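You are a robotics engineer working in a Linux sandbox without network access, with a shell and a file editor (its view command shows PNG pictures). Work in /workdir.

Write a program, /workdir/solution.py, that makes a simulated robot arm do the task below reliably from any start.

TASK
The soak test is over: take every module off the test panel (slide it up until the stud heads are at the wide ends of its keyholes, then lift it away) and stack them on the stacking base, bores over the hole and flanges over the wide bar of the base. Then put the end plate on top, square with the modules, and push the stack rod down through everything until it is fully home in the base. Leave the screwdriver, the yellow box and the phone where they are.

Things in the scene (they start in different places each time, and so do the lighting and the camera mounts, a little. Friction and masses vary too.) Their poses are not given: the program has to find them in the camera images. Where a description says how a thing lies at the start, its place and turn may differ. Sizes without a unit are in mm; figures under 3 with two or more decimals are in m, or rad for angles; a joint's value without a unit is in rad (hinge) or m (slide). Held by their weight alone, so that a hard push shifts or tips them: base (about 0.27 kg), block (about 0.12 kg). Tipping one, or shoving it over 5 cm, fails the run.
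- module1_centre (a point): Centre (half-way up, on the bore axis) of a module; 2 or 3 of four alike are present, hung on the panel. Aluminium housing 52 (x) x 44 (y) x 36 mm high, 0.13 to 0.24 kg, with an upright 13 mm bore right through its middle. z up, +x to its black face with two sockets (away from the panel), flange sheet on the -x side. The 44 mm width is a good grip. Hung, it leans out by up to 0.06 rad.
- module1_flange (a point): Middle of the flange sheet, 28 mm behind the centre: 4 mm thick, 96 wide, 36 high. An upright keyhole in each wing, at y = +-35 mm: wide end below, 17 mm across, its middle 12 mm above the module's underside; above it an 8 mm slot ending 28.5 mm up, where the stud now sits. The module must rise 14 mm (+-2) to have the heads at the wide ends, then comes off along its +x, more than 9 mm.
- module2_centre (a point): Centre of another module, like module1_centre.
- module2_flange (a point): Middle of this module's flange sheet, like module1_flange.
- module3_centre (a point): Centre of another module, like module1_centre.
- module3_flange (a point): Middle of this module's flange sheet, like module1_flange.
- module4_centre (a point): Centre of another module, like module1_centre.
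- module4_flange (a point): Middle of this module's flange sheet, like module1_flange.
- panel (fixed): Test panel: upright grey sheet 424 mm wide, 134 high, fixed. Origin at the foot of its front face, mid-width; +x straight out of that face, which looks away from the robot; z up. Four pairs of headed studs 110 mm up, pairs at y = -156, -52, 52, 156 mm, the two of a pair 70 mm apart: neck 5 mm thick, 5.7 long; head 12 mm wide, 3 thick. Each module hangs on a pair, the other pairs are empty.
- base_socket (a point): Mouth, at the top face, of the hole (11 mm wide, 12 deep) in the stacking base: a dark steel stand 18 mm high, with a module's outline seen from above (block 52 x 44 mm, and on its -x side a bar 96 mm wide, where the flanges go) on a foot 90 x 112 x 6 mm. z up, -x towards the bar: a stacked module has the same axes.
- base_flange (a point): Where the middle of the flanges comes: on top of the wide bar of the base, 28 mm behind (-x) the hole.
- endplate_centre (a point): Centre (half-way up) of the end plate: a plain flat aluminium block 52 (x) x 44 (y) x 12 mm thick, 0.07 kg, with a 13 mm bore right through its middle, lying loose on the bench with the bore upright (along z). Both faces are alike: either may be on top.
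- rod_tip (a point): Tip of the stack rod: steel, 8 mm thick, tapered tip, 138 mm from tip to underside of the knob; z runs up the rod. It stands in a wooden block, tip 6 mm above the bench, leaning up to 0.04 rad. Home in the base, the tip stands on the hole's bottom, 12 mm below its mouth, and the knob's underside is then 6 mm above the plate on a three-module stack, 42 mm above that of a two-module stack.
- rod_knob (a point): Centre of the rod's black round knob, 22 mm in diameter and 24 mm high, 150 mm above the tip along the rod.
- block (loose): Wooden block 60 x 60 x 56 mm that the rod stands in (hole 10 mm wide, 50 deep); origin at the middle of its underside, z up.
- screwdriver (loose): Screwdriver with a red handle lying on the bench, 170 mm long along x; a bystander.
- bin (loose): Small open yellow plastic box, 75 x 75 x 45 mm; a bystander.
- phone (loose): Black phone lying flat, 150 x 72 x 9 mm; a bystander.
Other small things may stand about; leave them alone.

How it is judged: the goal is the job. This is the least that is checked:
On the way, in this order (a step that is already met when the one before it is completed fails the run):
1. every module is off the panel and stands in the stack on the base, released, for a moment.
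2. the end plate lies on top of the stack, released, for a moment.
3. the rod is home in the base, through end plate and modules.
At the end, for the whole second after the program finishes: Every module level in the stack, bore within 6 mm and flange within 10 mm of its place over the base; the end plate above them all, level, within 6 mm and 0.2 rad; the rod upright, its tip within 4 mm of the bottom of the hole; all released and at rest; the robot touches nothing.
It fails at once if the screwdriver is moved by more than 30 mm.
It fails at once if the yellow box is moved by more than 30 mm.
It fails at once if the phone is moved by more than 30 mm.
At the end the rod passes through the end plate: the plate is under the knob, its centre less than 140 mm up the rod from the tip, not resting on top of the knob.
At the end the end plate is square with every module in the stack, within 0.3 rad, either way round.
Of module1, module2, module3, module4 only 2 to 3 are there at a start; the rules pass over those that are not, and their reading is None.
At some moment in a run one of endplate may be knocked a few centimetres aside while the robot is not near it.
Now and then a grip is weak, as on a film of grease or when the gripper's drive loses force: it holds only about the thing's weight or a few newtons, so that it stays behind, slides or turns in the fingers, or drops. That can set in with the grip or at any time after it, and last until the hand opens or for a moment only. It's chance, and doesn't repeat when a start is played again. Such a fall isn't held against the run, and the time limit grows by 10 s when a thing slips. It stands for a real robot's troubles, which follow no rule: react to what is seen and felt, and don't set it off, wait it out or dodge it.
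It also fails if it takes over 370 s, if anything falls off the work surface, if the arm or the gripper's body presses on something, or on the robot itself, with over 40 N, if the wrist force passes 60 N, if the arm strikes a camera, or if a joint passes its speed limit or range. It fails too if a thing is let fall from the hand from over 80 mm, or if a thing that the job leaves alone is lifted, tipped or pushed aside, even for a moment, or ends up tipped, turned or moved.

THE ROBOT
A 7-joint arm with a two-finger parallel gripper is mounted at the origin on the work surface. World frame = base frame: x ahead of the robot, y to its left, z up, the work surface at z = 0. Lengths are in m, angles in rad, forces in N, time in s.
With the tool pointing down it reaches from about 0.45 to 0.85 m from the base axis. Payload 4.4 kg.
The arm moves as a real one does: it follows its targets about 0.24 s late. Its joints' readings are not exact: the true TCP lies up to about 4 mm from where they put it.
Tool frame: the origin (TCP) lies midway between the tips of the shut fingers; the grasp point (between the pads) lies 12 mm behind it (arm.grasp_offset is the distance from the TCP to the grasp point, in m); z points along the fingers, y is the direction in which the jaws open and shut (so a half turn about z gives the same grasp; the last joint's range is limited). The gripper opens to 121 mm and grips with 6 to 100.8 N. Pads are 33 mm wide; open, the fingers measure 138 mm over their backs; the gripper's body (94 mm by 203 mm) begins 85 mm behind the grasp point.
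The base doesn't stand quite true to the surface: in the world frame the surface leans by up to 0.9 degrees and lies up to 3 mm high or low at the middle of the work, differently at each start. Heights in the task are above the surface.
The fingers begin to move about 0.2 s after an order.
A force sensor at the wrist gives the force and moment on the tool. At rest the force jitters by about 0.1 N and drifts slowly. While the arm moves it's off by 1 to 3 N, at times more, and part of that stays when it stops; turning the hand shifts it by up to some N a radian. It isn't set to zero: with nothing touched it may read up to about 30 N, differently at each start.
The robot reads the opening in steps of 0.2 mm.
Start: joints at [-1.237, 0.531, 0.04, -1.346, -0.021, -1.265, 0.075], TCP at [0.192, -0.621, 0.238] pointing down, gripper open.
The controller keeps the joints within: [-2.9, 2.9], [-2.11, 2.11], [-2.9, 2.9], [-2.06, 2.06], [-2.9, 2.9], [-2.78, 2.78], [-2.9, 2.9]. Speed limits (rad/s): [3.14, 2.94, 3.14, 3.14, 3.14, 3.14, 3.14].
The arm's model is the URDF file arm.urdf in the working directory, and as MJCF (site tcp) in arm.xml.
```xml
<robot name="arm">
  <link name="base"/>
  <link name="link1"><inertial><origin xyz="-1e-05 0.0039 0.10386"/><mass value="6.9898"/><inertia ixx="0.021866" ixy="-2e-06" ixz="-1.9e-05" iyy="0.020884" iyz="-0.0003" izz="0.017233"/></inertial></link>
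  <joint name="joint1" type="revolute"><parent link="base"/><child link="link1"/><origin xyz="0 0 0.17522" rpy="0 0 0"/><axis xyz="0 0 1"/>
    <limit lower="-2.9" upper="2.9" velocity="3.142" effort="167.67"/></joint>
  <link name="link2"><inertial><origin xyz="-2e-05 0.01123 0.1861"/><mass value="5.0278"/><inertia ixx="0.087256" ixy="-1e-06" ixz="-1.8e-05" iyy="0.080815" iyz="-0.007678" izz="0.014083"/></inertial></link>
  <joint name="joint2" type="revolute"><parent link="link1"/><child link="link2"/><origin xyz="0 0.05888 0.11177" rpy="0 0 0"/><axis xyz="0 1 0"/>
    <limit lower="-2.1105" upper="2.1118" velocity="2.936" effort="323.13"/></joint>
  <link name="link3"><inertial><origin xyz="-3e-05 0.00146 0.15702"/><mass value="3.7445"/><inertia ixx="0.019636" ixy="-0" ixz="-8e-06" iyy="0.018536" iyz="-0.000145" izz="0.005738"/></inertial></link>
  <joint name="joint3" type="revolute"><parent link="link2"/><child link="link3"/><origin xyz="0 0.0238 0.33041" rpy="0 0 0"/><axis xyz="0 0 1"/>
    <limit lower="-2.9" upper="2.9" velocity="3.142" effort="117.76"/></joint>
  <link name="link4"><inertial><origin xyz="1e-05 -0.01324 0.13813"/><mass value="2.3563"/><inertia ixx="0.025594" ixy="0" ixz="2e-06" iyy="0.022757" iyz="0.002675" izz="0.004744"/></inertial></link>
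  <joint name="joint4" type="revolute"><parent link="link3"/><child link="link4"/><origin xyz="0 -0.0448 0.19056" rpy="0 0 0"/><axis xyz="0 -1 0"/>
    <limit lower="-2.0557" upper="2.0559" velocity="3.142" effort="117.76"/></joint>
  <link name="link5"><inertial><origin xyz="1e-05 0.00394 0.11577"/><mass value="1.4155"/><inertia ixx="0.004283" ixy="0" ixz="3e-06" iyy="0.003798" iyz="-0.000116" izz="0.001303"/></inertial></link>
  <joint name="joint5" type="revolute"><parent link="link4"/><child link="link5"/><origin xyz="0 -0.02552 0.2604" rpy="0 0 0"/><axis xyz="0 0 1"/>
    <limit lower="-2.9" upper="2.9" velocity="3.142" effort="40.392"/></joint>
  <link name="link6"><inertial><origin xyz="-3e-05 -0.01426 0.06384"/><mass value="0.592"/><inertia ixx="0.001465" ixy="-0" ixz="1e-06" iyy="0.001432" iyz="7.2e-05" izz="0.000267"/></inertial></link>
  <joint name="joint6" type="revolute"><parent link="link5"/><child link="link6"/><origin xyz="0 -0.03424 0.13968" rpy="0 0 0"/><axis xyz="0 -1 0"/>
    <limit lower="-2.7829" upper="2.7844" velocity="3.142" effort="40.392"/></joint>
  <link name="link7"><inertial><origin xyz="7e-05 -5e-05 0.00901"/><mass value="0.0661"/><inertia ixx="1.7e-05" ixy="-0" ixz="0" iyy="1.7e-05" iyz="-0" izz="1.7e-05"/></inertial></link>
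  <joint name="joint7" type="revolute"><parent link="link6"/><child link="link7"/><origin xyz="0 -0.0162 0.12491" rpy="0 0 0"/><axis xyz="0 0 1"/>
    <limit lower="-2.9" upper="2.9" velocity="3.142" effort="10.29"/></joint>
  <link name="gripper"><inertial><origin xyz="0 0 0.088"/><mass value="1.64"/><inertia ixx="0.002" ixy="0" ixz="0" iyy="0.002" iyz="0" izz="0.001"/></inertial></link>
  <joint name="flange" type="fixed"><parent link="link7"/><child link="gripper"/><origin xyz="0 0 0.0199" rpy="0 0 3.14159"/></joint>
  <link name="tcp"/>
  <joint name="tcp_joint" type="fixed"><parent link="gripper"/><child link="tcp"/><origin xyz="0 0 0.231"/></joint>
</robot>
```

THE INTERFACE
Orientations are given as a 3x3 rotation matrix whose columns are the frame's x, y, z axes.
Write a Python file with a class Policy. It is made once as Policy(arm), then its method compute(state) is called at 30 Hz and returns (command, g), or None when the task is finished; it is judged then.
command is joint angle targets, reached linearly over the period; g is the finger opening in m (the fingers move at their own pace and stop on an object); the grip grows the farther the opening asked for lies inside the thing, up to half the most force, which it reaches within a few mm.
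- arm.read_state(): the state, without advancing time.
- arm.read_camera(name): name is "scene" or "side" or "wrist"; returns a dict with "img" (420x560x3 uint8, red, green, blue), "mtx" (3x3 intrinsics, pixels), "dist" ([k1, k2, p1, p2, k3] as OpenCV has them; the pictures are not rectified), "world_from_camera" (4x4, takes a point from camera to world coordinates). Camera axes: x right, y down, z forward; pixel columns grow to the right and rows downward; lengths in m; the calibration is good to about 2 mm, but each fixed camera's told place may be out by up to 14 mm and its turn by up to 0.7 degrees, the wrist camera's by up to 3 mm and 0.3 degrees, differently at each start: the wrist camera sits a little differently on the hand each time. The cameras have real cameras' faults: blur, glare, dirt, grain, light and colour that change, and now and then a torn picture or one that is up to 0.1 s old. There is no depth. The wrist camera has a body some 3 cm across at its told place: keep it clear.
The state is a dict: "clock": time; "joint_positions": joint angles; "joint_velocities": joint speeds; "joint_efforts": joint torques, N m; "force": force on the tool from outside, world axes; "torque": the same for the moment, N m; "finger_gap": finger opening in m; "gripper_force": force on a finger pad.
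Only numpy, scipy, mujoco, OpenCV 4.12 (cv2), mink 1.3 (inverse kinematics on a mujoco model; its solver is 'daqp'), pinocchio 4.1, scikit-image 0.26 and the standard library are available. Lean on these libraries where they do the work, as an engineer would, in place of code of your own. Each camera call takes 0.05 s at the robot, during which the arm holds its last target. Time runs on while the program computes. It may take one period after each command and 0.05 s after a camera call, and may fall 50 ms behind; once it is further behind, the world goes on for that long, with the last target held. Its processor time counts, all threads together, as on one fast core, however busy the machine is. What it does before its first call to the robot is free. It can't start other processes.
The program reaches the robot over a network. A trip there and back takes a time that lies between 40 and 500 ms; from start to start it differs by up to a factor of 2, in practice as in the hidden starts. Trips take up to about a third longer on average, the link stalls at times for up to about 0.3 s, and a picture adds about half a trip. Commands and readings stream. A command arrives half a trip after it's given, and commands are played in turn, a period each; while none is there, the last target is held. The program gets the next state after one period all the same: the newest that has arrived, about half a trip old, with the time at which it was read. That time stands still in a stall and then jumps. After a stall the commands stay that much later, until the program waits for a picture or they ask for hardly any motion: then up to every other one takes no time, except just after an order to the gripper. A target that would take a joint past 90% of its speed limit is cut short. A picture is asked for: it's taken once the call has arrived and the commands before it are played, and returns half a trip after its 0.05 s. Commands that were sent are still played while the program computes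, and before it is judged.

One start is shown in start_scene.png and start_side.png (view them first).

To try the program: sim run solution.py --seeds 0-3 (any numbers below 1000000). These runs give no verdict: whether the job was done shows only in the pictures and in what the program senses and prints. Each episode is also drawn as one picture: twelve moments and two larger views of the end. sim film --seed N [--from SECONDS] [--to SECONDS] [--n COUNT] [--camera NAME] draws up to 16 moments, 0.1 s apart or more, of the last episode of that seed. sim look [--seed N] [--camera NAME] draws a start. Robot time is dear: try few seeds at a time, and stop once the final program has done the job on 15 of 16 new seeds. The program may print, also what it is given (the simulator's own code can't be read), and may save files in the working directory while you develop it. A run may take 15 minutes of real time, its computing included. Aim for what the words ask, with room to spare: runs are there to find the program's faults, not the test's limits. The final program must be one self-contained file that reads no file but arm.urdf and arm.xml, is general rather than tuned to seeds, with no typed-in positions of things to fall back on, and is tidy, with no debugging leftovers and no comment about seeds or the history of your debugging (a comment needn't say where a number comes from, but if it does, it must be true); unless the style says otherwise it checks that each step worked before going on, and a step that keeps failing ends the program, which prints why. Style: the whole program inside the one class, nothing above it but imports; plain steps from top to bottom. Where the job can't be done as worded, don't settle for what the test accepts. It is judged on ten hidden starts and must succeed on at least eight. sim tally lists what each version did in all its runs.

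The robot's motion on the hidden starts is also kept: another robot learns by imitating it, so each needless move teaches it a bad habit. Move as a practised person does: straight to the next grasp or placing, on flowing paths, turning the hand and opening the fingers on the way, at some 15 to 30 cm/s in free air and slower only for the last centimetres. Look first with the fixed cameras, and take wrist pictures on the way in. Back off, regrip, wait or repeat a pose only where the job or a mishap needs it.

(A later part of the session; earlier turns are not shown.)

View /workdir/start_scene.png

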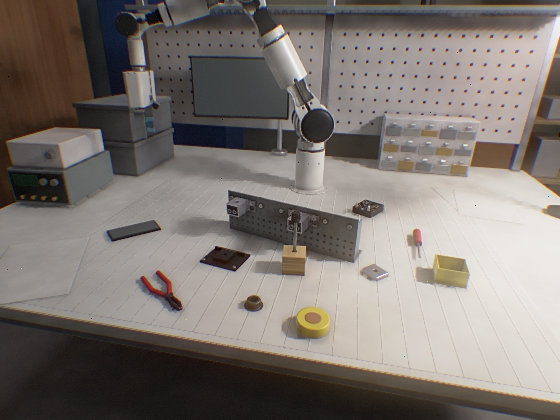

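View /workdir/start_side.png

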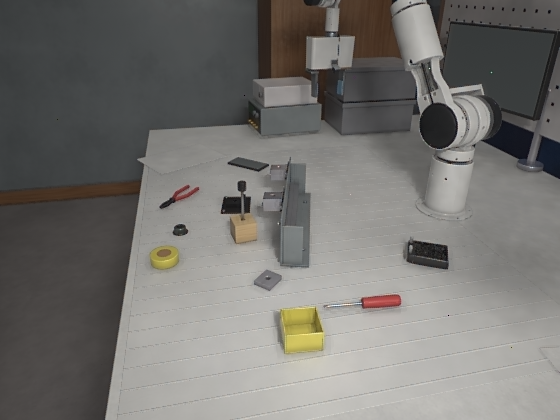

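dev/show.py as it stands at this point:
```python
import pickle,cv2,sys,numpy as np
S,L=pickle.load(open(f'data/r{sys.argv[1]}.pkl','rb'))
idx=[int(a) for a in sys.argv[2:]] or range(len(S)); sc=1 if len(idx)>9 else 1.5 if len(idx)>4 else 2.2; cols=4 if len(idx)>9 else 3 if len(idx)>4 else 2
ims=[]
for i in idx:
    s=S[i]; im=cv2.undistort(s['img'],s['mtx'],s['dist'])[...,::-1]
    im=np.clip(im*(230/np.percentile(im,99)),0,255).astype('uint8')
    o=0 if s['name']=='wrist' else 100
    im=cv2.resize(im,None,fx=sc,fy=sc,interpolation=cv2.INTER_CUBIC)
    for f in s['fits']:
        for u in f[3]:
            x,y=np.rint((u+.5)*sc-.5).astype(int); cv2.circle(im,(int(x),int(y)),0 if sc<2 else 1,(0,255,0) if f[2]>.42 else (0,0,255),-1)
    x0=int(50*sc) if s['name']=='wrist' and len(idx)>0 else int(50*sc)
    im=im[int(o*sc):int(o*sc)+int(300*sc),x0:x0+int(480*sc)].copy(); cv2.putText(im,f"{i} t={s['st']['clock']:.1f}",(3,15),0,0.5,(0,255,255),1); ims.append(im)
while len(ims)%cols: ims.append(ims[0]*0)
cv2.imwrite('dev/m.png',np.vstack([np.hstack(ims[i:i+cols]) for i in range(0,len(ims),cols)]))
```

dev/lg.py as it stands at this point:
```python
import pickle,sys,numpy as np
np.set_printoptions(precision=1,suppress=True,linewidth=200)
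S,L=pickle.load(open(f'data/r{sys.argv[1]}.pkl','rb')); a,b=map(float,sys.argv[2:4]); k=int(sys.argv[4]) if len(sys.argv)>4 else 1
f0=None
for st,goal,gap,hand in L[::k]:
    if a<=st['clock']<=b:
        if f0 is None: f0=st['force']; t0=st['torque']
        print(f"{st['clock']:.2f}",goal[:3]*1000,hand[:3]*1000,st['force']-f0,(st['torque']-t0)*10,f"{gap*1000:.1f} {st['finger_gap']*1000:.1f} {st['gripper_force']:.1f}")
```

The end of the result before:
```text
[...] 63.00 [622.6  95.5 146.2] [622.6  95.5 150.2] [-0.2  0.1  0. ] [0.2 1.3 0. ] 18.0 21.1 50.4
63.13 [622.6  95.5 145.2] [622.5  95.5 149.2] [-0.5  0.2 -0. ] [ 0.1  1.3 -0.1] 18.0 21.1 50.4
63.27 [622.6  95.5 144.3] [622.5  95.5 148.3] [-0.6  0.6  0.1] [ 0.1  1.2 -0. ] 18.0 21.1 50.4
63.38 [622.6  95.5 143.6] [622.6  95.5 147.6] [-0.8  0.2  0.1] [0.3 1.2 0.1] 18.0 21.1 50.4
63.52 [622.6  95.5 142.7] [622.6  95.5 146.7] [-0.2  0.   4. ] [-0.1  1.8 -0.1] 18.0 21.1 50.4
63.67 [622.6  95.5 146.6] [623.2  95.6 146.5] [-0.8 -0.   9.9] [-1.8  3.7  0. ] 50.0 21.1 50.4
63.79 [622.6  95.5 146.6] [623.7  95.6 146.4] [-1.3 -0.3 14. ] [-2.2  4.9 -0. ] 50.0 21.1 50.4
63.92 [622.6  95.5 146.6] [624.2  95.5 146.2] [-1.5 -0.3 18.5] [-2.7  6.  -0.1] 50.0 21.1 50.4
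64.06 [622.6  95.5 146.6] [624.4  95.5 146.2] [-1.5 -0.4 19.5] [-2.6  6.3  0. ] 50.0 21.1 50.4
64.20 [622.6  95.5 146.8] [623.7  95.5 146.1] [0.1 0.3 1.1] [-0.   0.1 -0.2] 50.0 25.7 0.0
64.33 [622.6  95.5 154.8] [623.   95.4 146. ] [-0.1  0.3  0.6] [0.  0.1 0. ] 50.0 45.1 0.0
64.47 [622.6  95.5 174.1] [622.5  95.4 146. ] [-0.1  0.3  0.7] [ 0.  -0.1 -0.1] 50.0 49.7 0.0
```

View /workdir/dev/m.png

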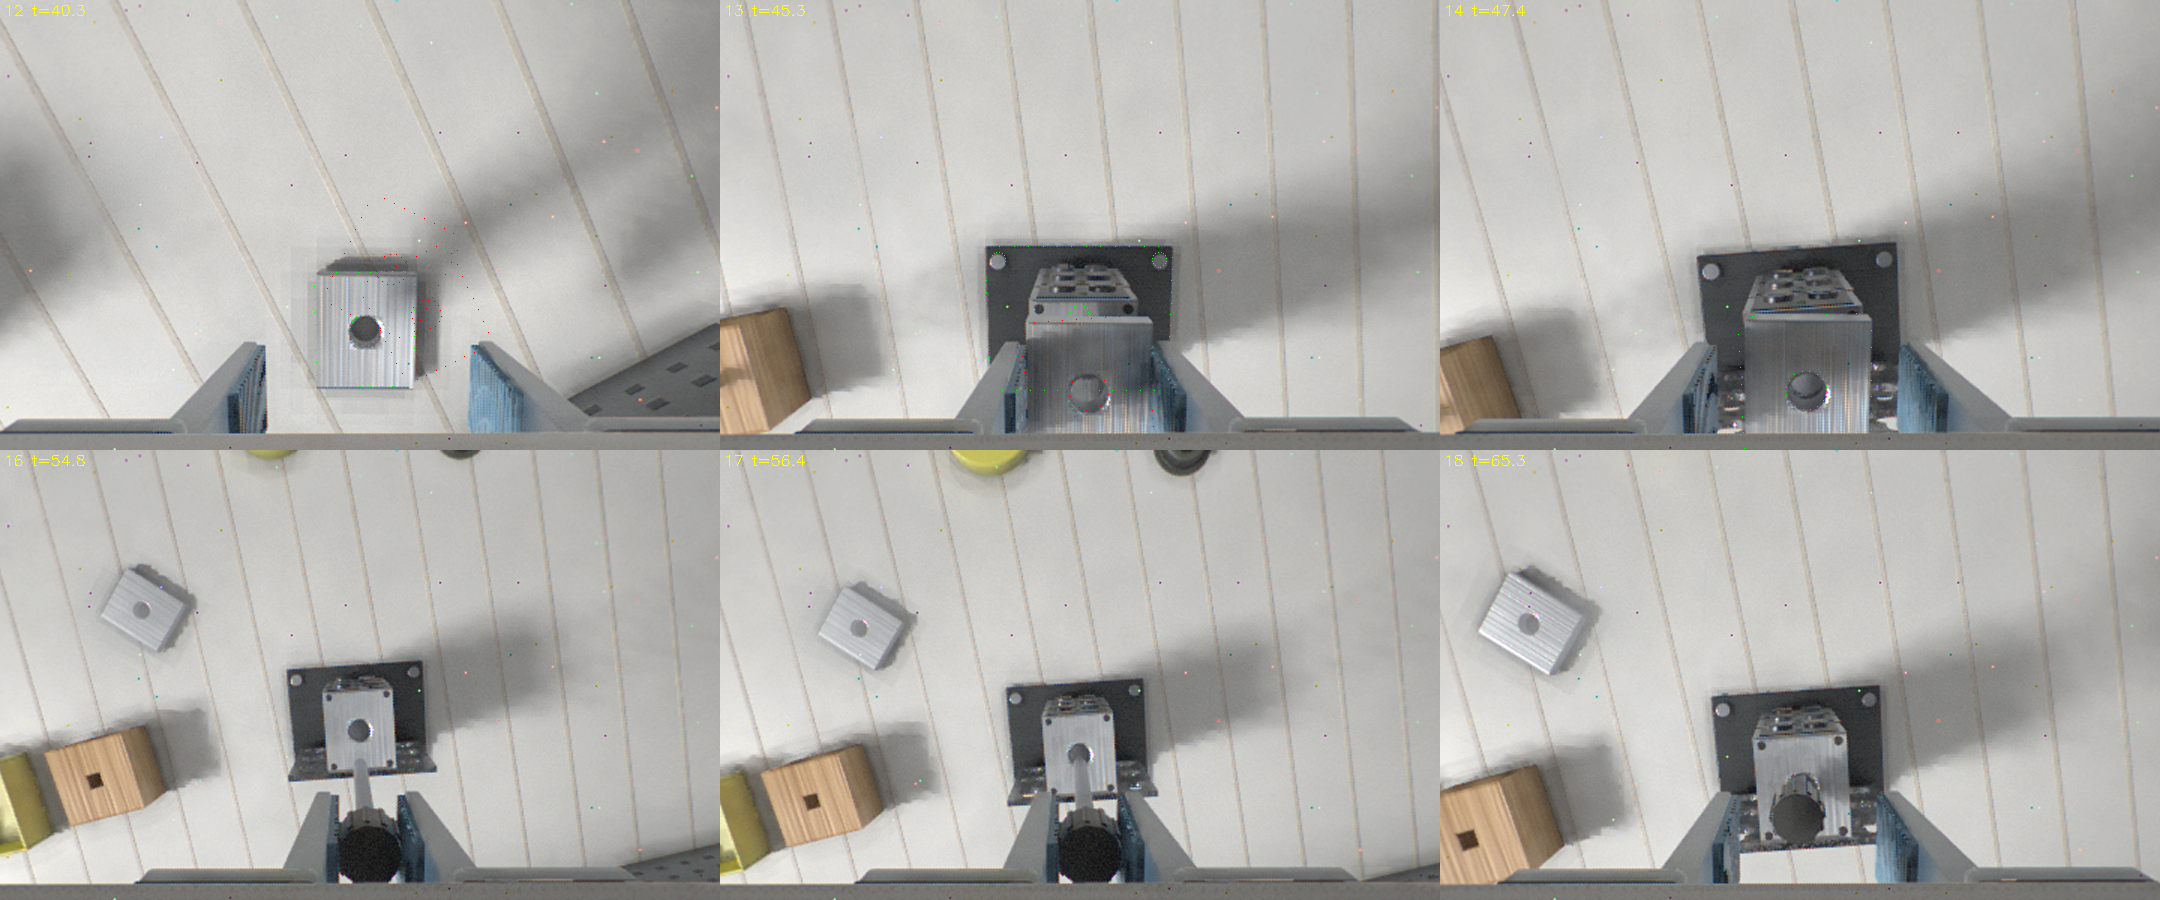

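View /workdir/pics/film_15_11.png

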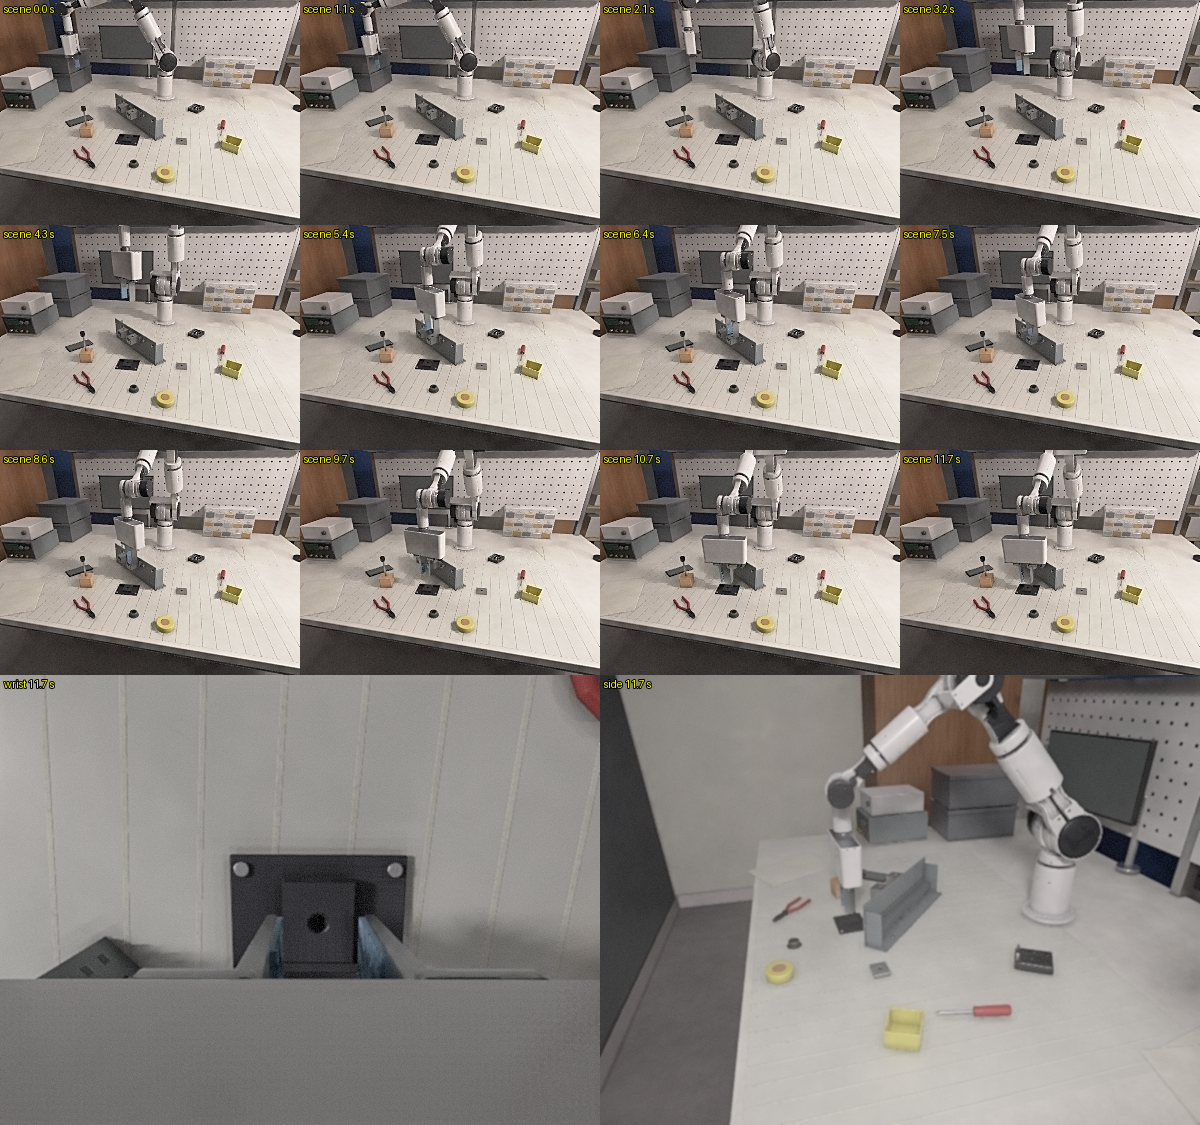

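```bash
cd /workdir; sim film --seed 10 --from 47.5 --to 53 --n 12 --camera side;  sim film --seed 10 --from 41.5 --to 43 --n 4 --camera side; ls -t pics | head -3; python dev/show.py 10 15 16 17 18
```

```text
picture: /workdir/pics/part_1_10.png
picture: /workdir/pics/part_2_10.png
part_2_10.png
part_1_10.png
film_15_11.png
```

View /workdir/pics/part_1_10.png

View /workdir/pics/part_2_10.png

View /workdir/dev/m.png

```bash
cd /workdir; python dev/lg.py 10 46.5 49.5 2
```

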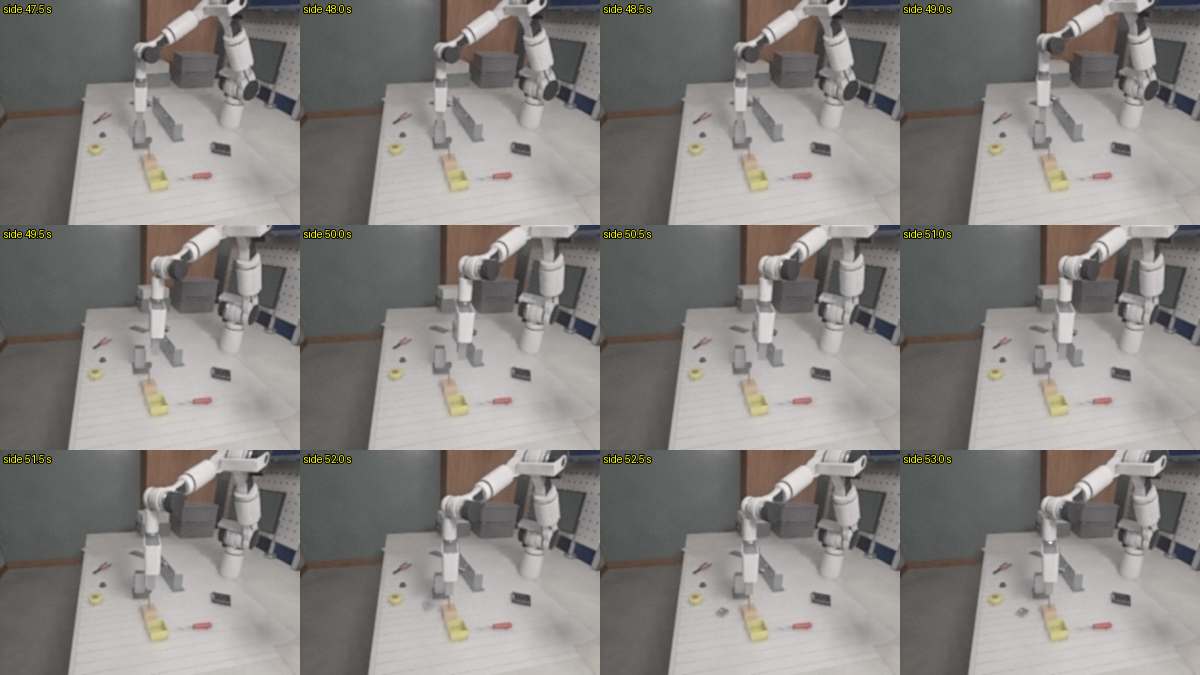

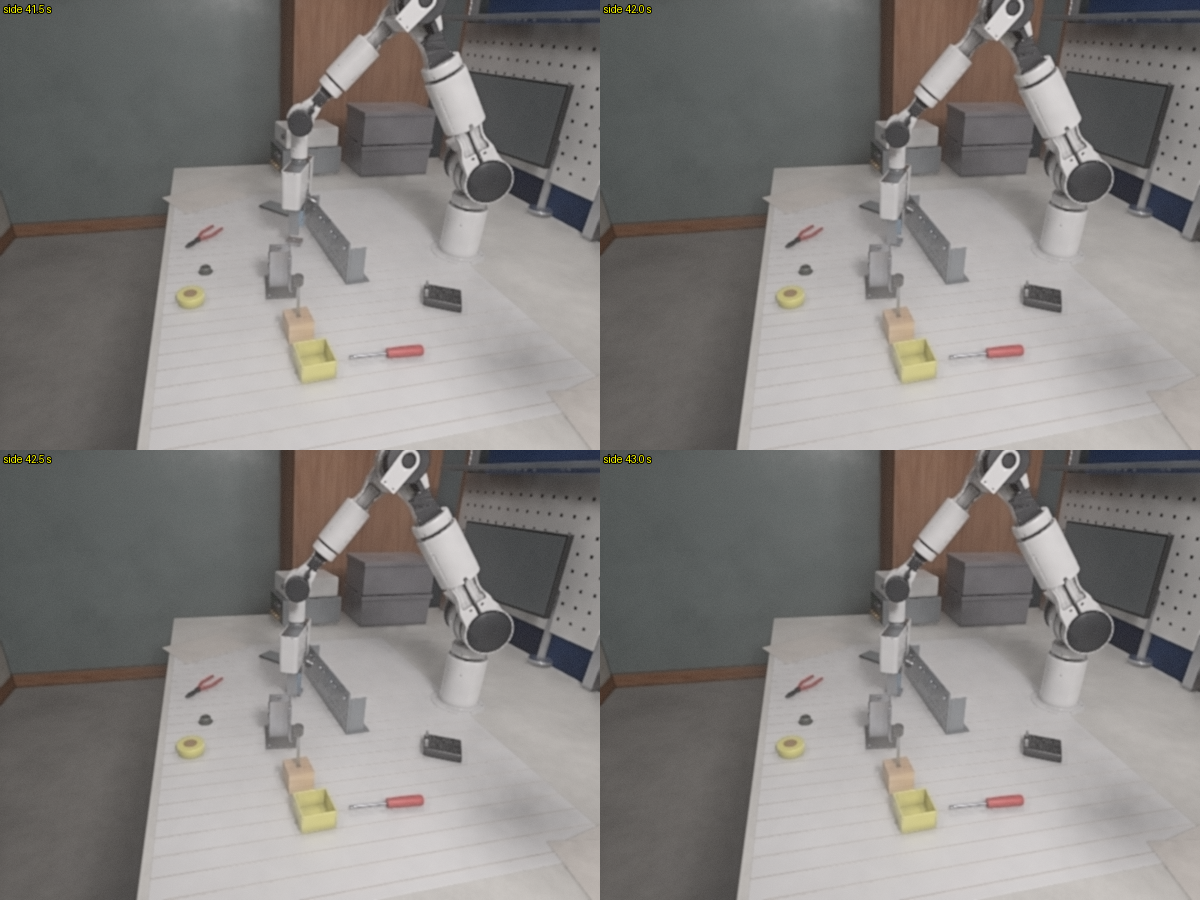

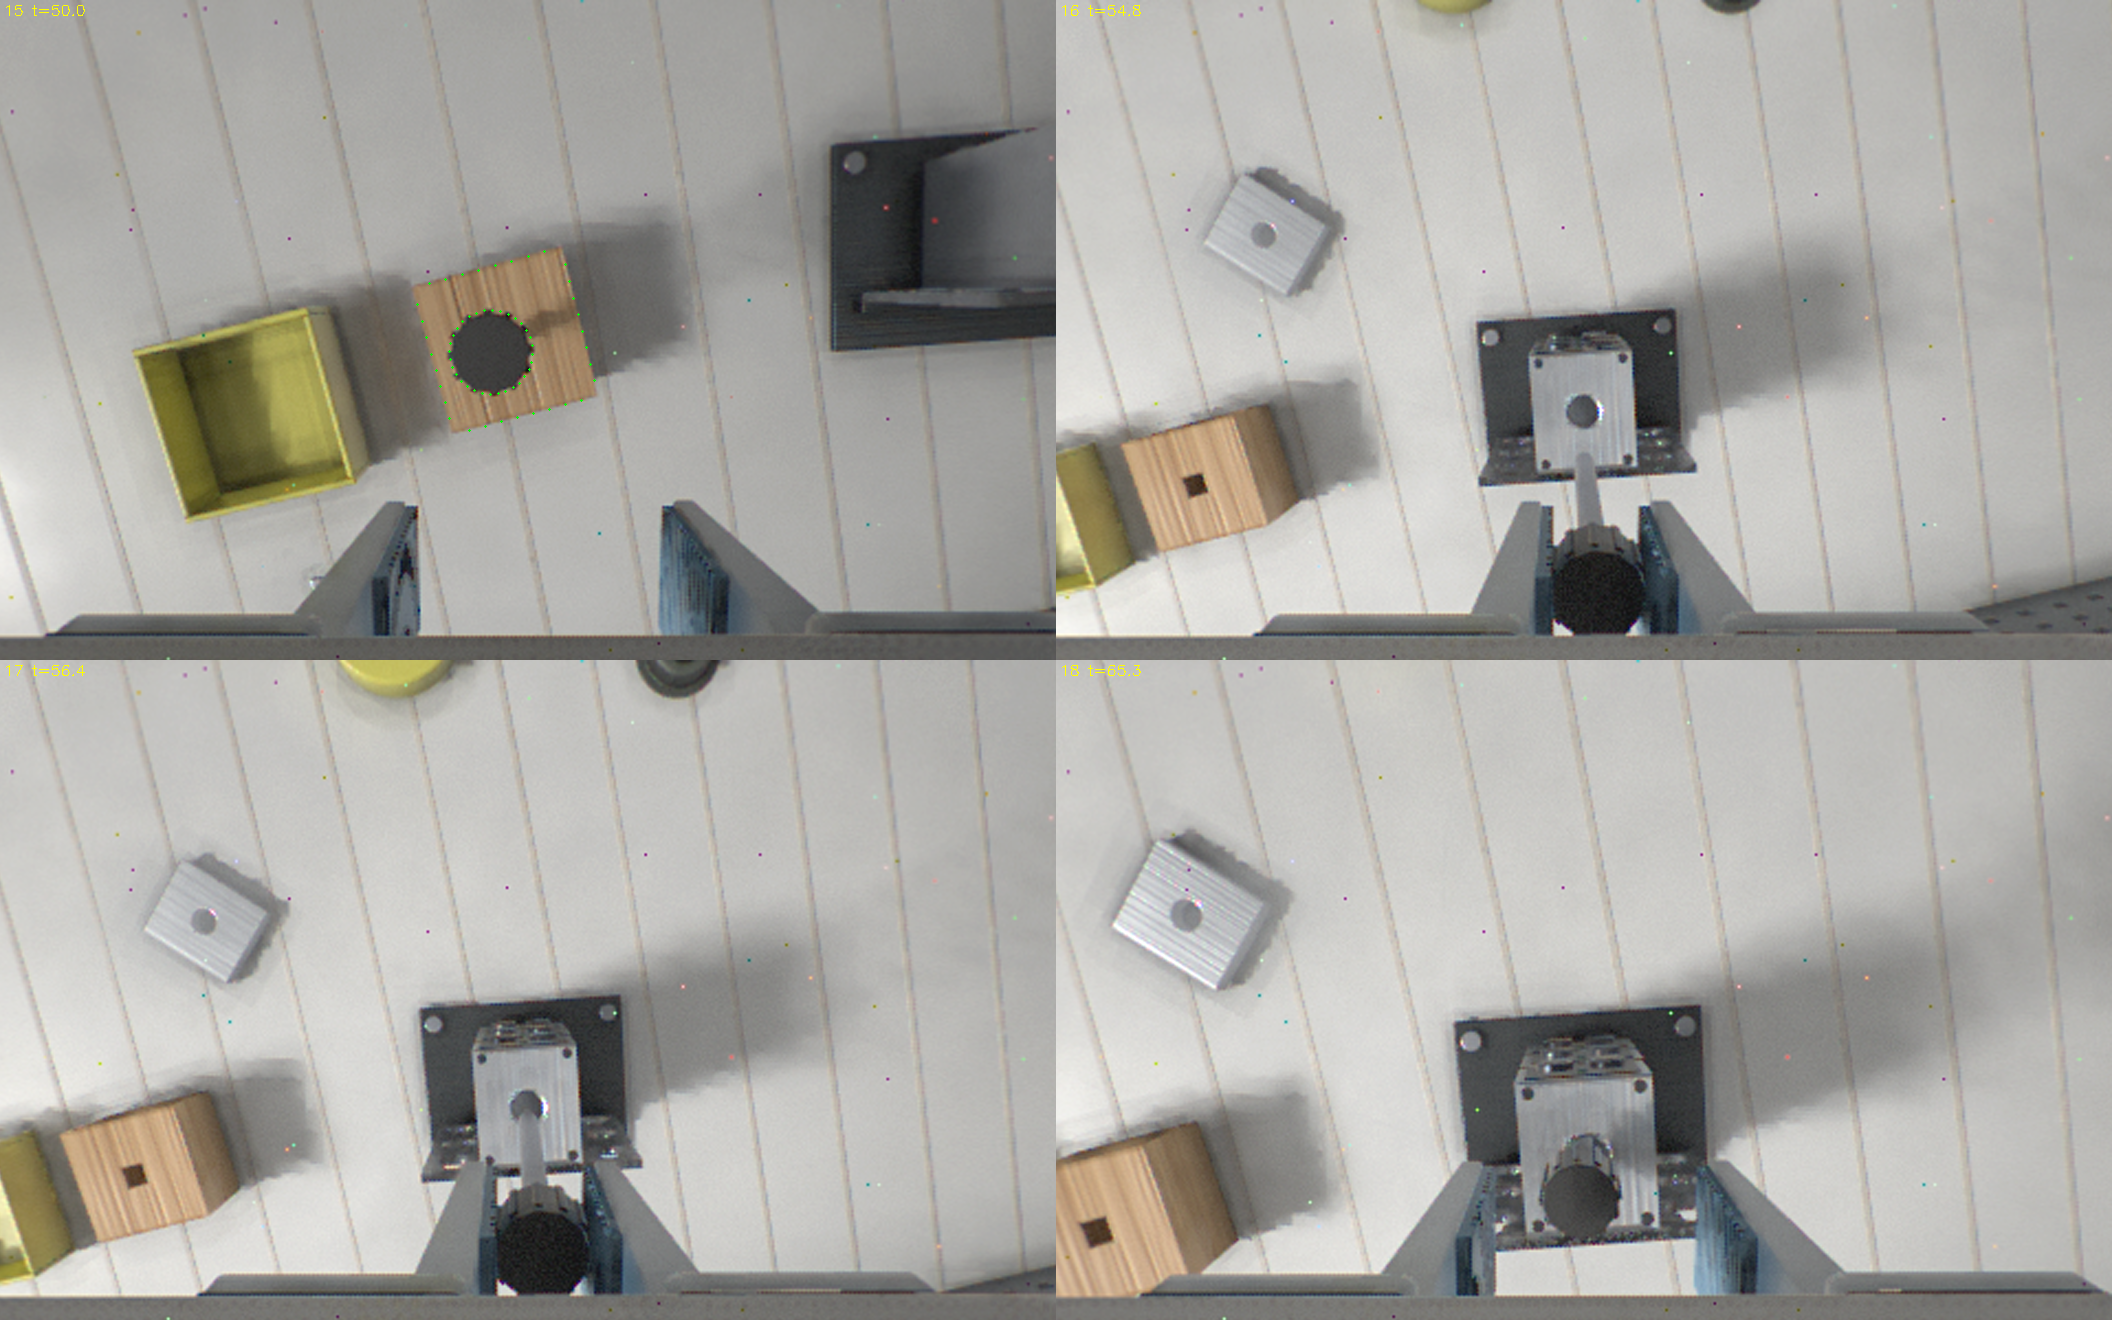

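```text
46.56 [622.3  95.7 129.5] [622.3  95.5 141. ] [0. 0. 0.] [0. 0. 0.] 40.0 43.6 50.4
46.63 [622.3  95.7 129.2] [622.2  95.6 137.6] [ 0.  -0.3 -0.4] [-0.1 -0.  -0.2] 40.0 43.6 50.4
46.70 [622.3  95.7 128.9] [622.2  95.6 135.2] [ 0.5 -0.6 -0.2] [-0.1  0.1 -0.1] 40.0 43.6 50.4
46.77 [622.3  95.7 128.5] [622.2  95.6 133.3] [ 0.4 -0.2  0. ] [-0.   0.2 -0.1] 40.0 43.6 50.4
46.83 [622.3  95.7 132.7] [622.4  95.6 132.7] [-2.6  0.7 18.1] [3.5 7.5 0.4] 66.0 43.6 50.4
46.88 [622.3  95.7 132.7] [622.5  95.7 132.7] [-3.7 -0.6 18.1] [0.5 9.2 0.2] 66.0 43.6 50.4
46.96 [622.3  95.7 132.7] [622.9  95.8 132.7] [-3.3 -1.1 18.4] [-1.6 10.1  0. ] 66.0 43.6 50.4
47.03 [622.3  95.7 132.7] [623.   95.8 132.7] [-4.8 -1.3 23.4] [-1.8 13.3  0.3] 66.0 43.6 50.4
47.09 [622.3  95.7 132.7] [623.   95.8 132.7] [-5.8 -0.9 26. ] [-1.5 15.4  0.4] 66.0 43.6 50.4
47.17 [622.3  95.7 132.7] [623.2  95.8 132.6] [-5.2 -0.8 27.6] [-1.5 14.6 -0. ] 66.0 43.6 50.4
47.23 [622.3  95.7 132.7] [623.3  95.8 132.6] [-5.9 -0.9 26.3] [-1.4 15.5  0. ] 66.0 43.6 50.4
47.30 [622.3  95.7 132.7] [623.3  95.8 132.7] [-3.2 -0.9 17.6] [-1.   7.9 -0.1] 66.0 43.6 50.4
47.36 [622.3  95.7 132.7] [623.3  95.9 132.5] [0.8 0.4 1.1] [ 0.4 -0.5 -0. ] 66.0 44.8 0.0
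47.93 [622.3  95.7 132.9] [622.1  95.7 132.3] [-0.1 -0.1  0.9] [-0.  -0.  -0.3] 60.0 66.1 0.0
48.01 [622.3  95.7 134.3] [622.   95.7 132.3] [-0.1 -0.1  1. ] [-0.1  0.1 -0.1] 60.0 66.1 0.0
48.08 [622.3  95.7 137.9] [622.   95.7 132.3] [-0.1 -0.   0.9] [ 0.1  0.1 -0.1] 60.0 66.1 0.0
48.15 [622.3  95.7 144.3] [622.   95.7 132.3] [-0.1 -0.2  0.8] [-0.3  0.  -0.1] 60.0 66.1 0.0
48.22 [622.2  96.  152.8] [622.   95.7 132.3] [ 0.1 -0.   0.9] [-0.1  0.1  0. ] 60.0 66.1 0.0
48.28 [621.6  98.3 161.5] [622.   95.7 132.3] [ 0.2 -0.1  0.9] [-0.   0.1 -0.1] 60.0 66.1 0.0
48.34 [620.  104.5 168.7] [622.   95.7 132.3] [ 0.1 -0.2  0.8] [ 0.   0.1 -0.3] 60.0 66.1 0.0
48.40 [617.1 115.5 173.8] [622.   95.7 132.4] [ 0.1 -0.   0.6] [-0.1  0.2 -0.1] 60.0 66.1 0.0
48.48 [613.2 130.4 177.1] [622.   95.7 133. ] [-0.1  0.3  0.7] [ 0.   0.1 -0.1] 60.0 62.1 0.0
48.55 [608.8 147.2 179.5] [621.9  95.7 135. ] [0.3 0.3 0.6] [ 0.1  0.  -0.1] 60.0 60.4 0.0
48.61 [604.3 164.4 181.8] [621.8  95.7 138. ] [-0.3 -0.2  0. ] [-0.  -0.1 -0.1] 60.0 60.1 0.0
48.68 [599.8 181.6 184.1] [621.9  95.7 144.2] [ 0.6 -1.  -0.2] [-0.3 -0.   0. ] 60.0 60.1 0.0
48.74 [595.4 198.8 186.4] [622.   96.6 150.2] [ 0.1 -1.3  0.1] [-0.7 -0.1 -0.1] 60.0 60.1 0.0
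48.82 [590.9 216.  188.6] [621.6  99.7 158.2] [ 0.8 -1.3  1.1] [-1.1 -0.4 -0. ] 60.0 60.1 0.0
48.88 [586.4 233.2 190.9] [620.5 104.5 163.9] [ 1.2 -1.4  1.7] [-1.3 -0.4 -0.1] 60.0 60.1 0.0
48.93 [581.9 250.4 193.2] [618.7 111.9 168.6] [ 0.3 -1.4  1.5] [-1.3 -0.2  0.1] 60.0 60.1 0.0
49.02 [577.5 267.2 195.4] [614.9 126.7 173.8] [ 1.7 -0.1  0.3] [-0.8 -0.  -0.2] 60.0 60.1 0.0
49.08 [573.6 282.1 197.4] [611.2 141.1 177.1] [ 0.7 -0.1  2.5] [-0.5 -0.1 -0.1] 60.0 60.1 0.0
49.15 [570.7 293.1 198.8] [607.2 156.7 180. ] [ 0.9 -0.8  0.4] [-0.4 -0.2 -0.2] 60.0 60.1 0.0
49.20 [569.1 299.3 199.7] [604.  168.9 182. ] [ 0.1 -0.   1.1] [-0.3 -0.1 -0.1] 60.0 60.1 0.0
49.28 [568.5 301.6 200. ] [598.6 189.7 185.1] [ 0.7 -1.4  0.8] [-0.3 -0.  -0.1] 60.0 60.1 0.0
49.35 [568.4 301.9 200. ] [594.2 206.7 187.6] [ 0.5 -0.3  0.3] [ 0.1  0.  -0.1] 60.0 60.1 0.0
49.42 [568.4 301.9 200. ] [589.8 223.7 190.4] [-0.  -0.4  1. ] [ 0.   0.1 -0. ] 60.0 60.1 0.0
49.48 [568.4 301.9 200. ] [585.9 238.6 192.7] [0.9 0.6 0.8] [ 0.2  0.  -0.1] 60.0 60.1 0.0
```

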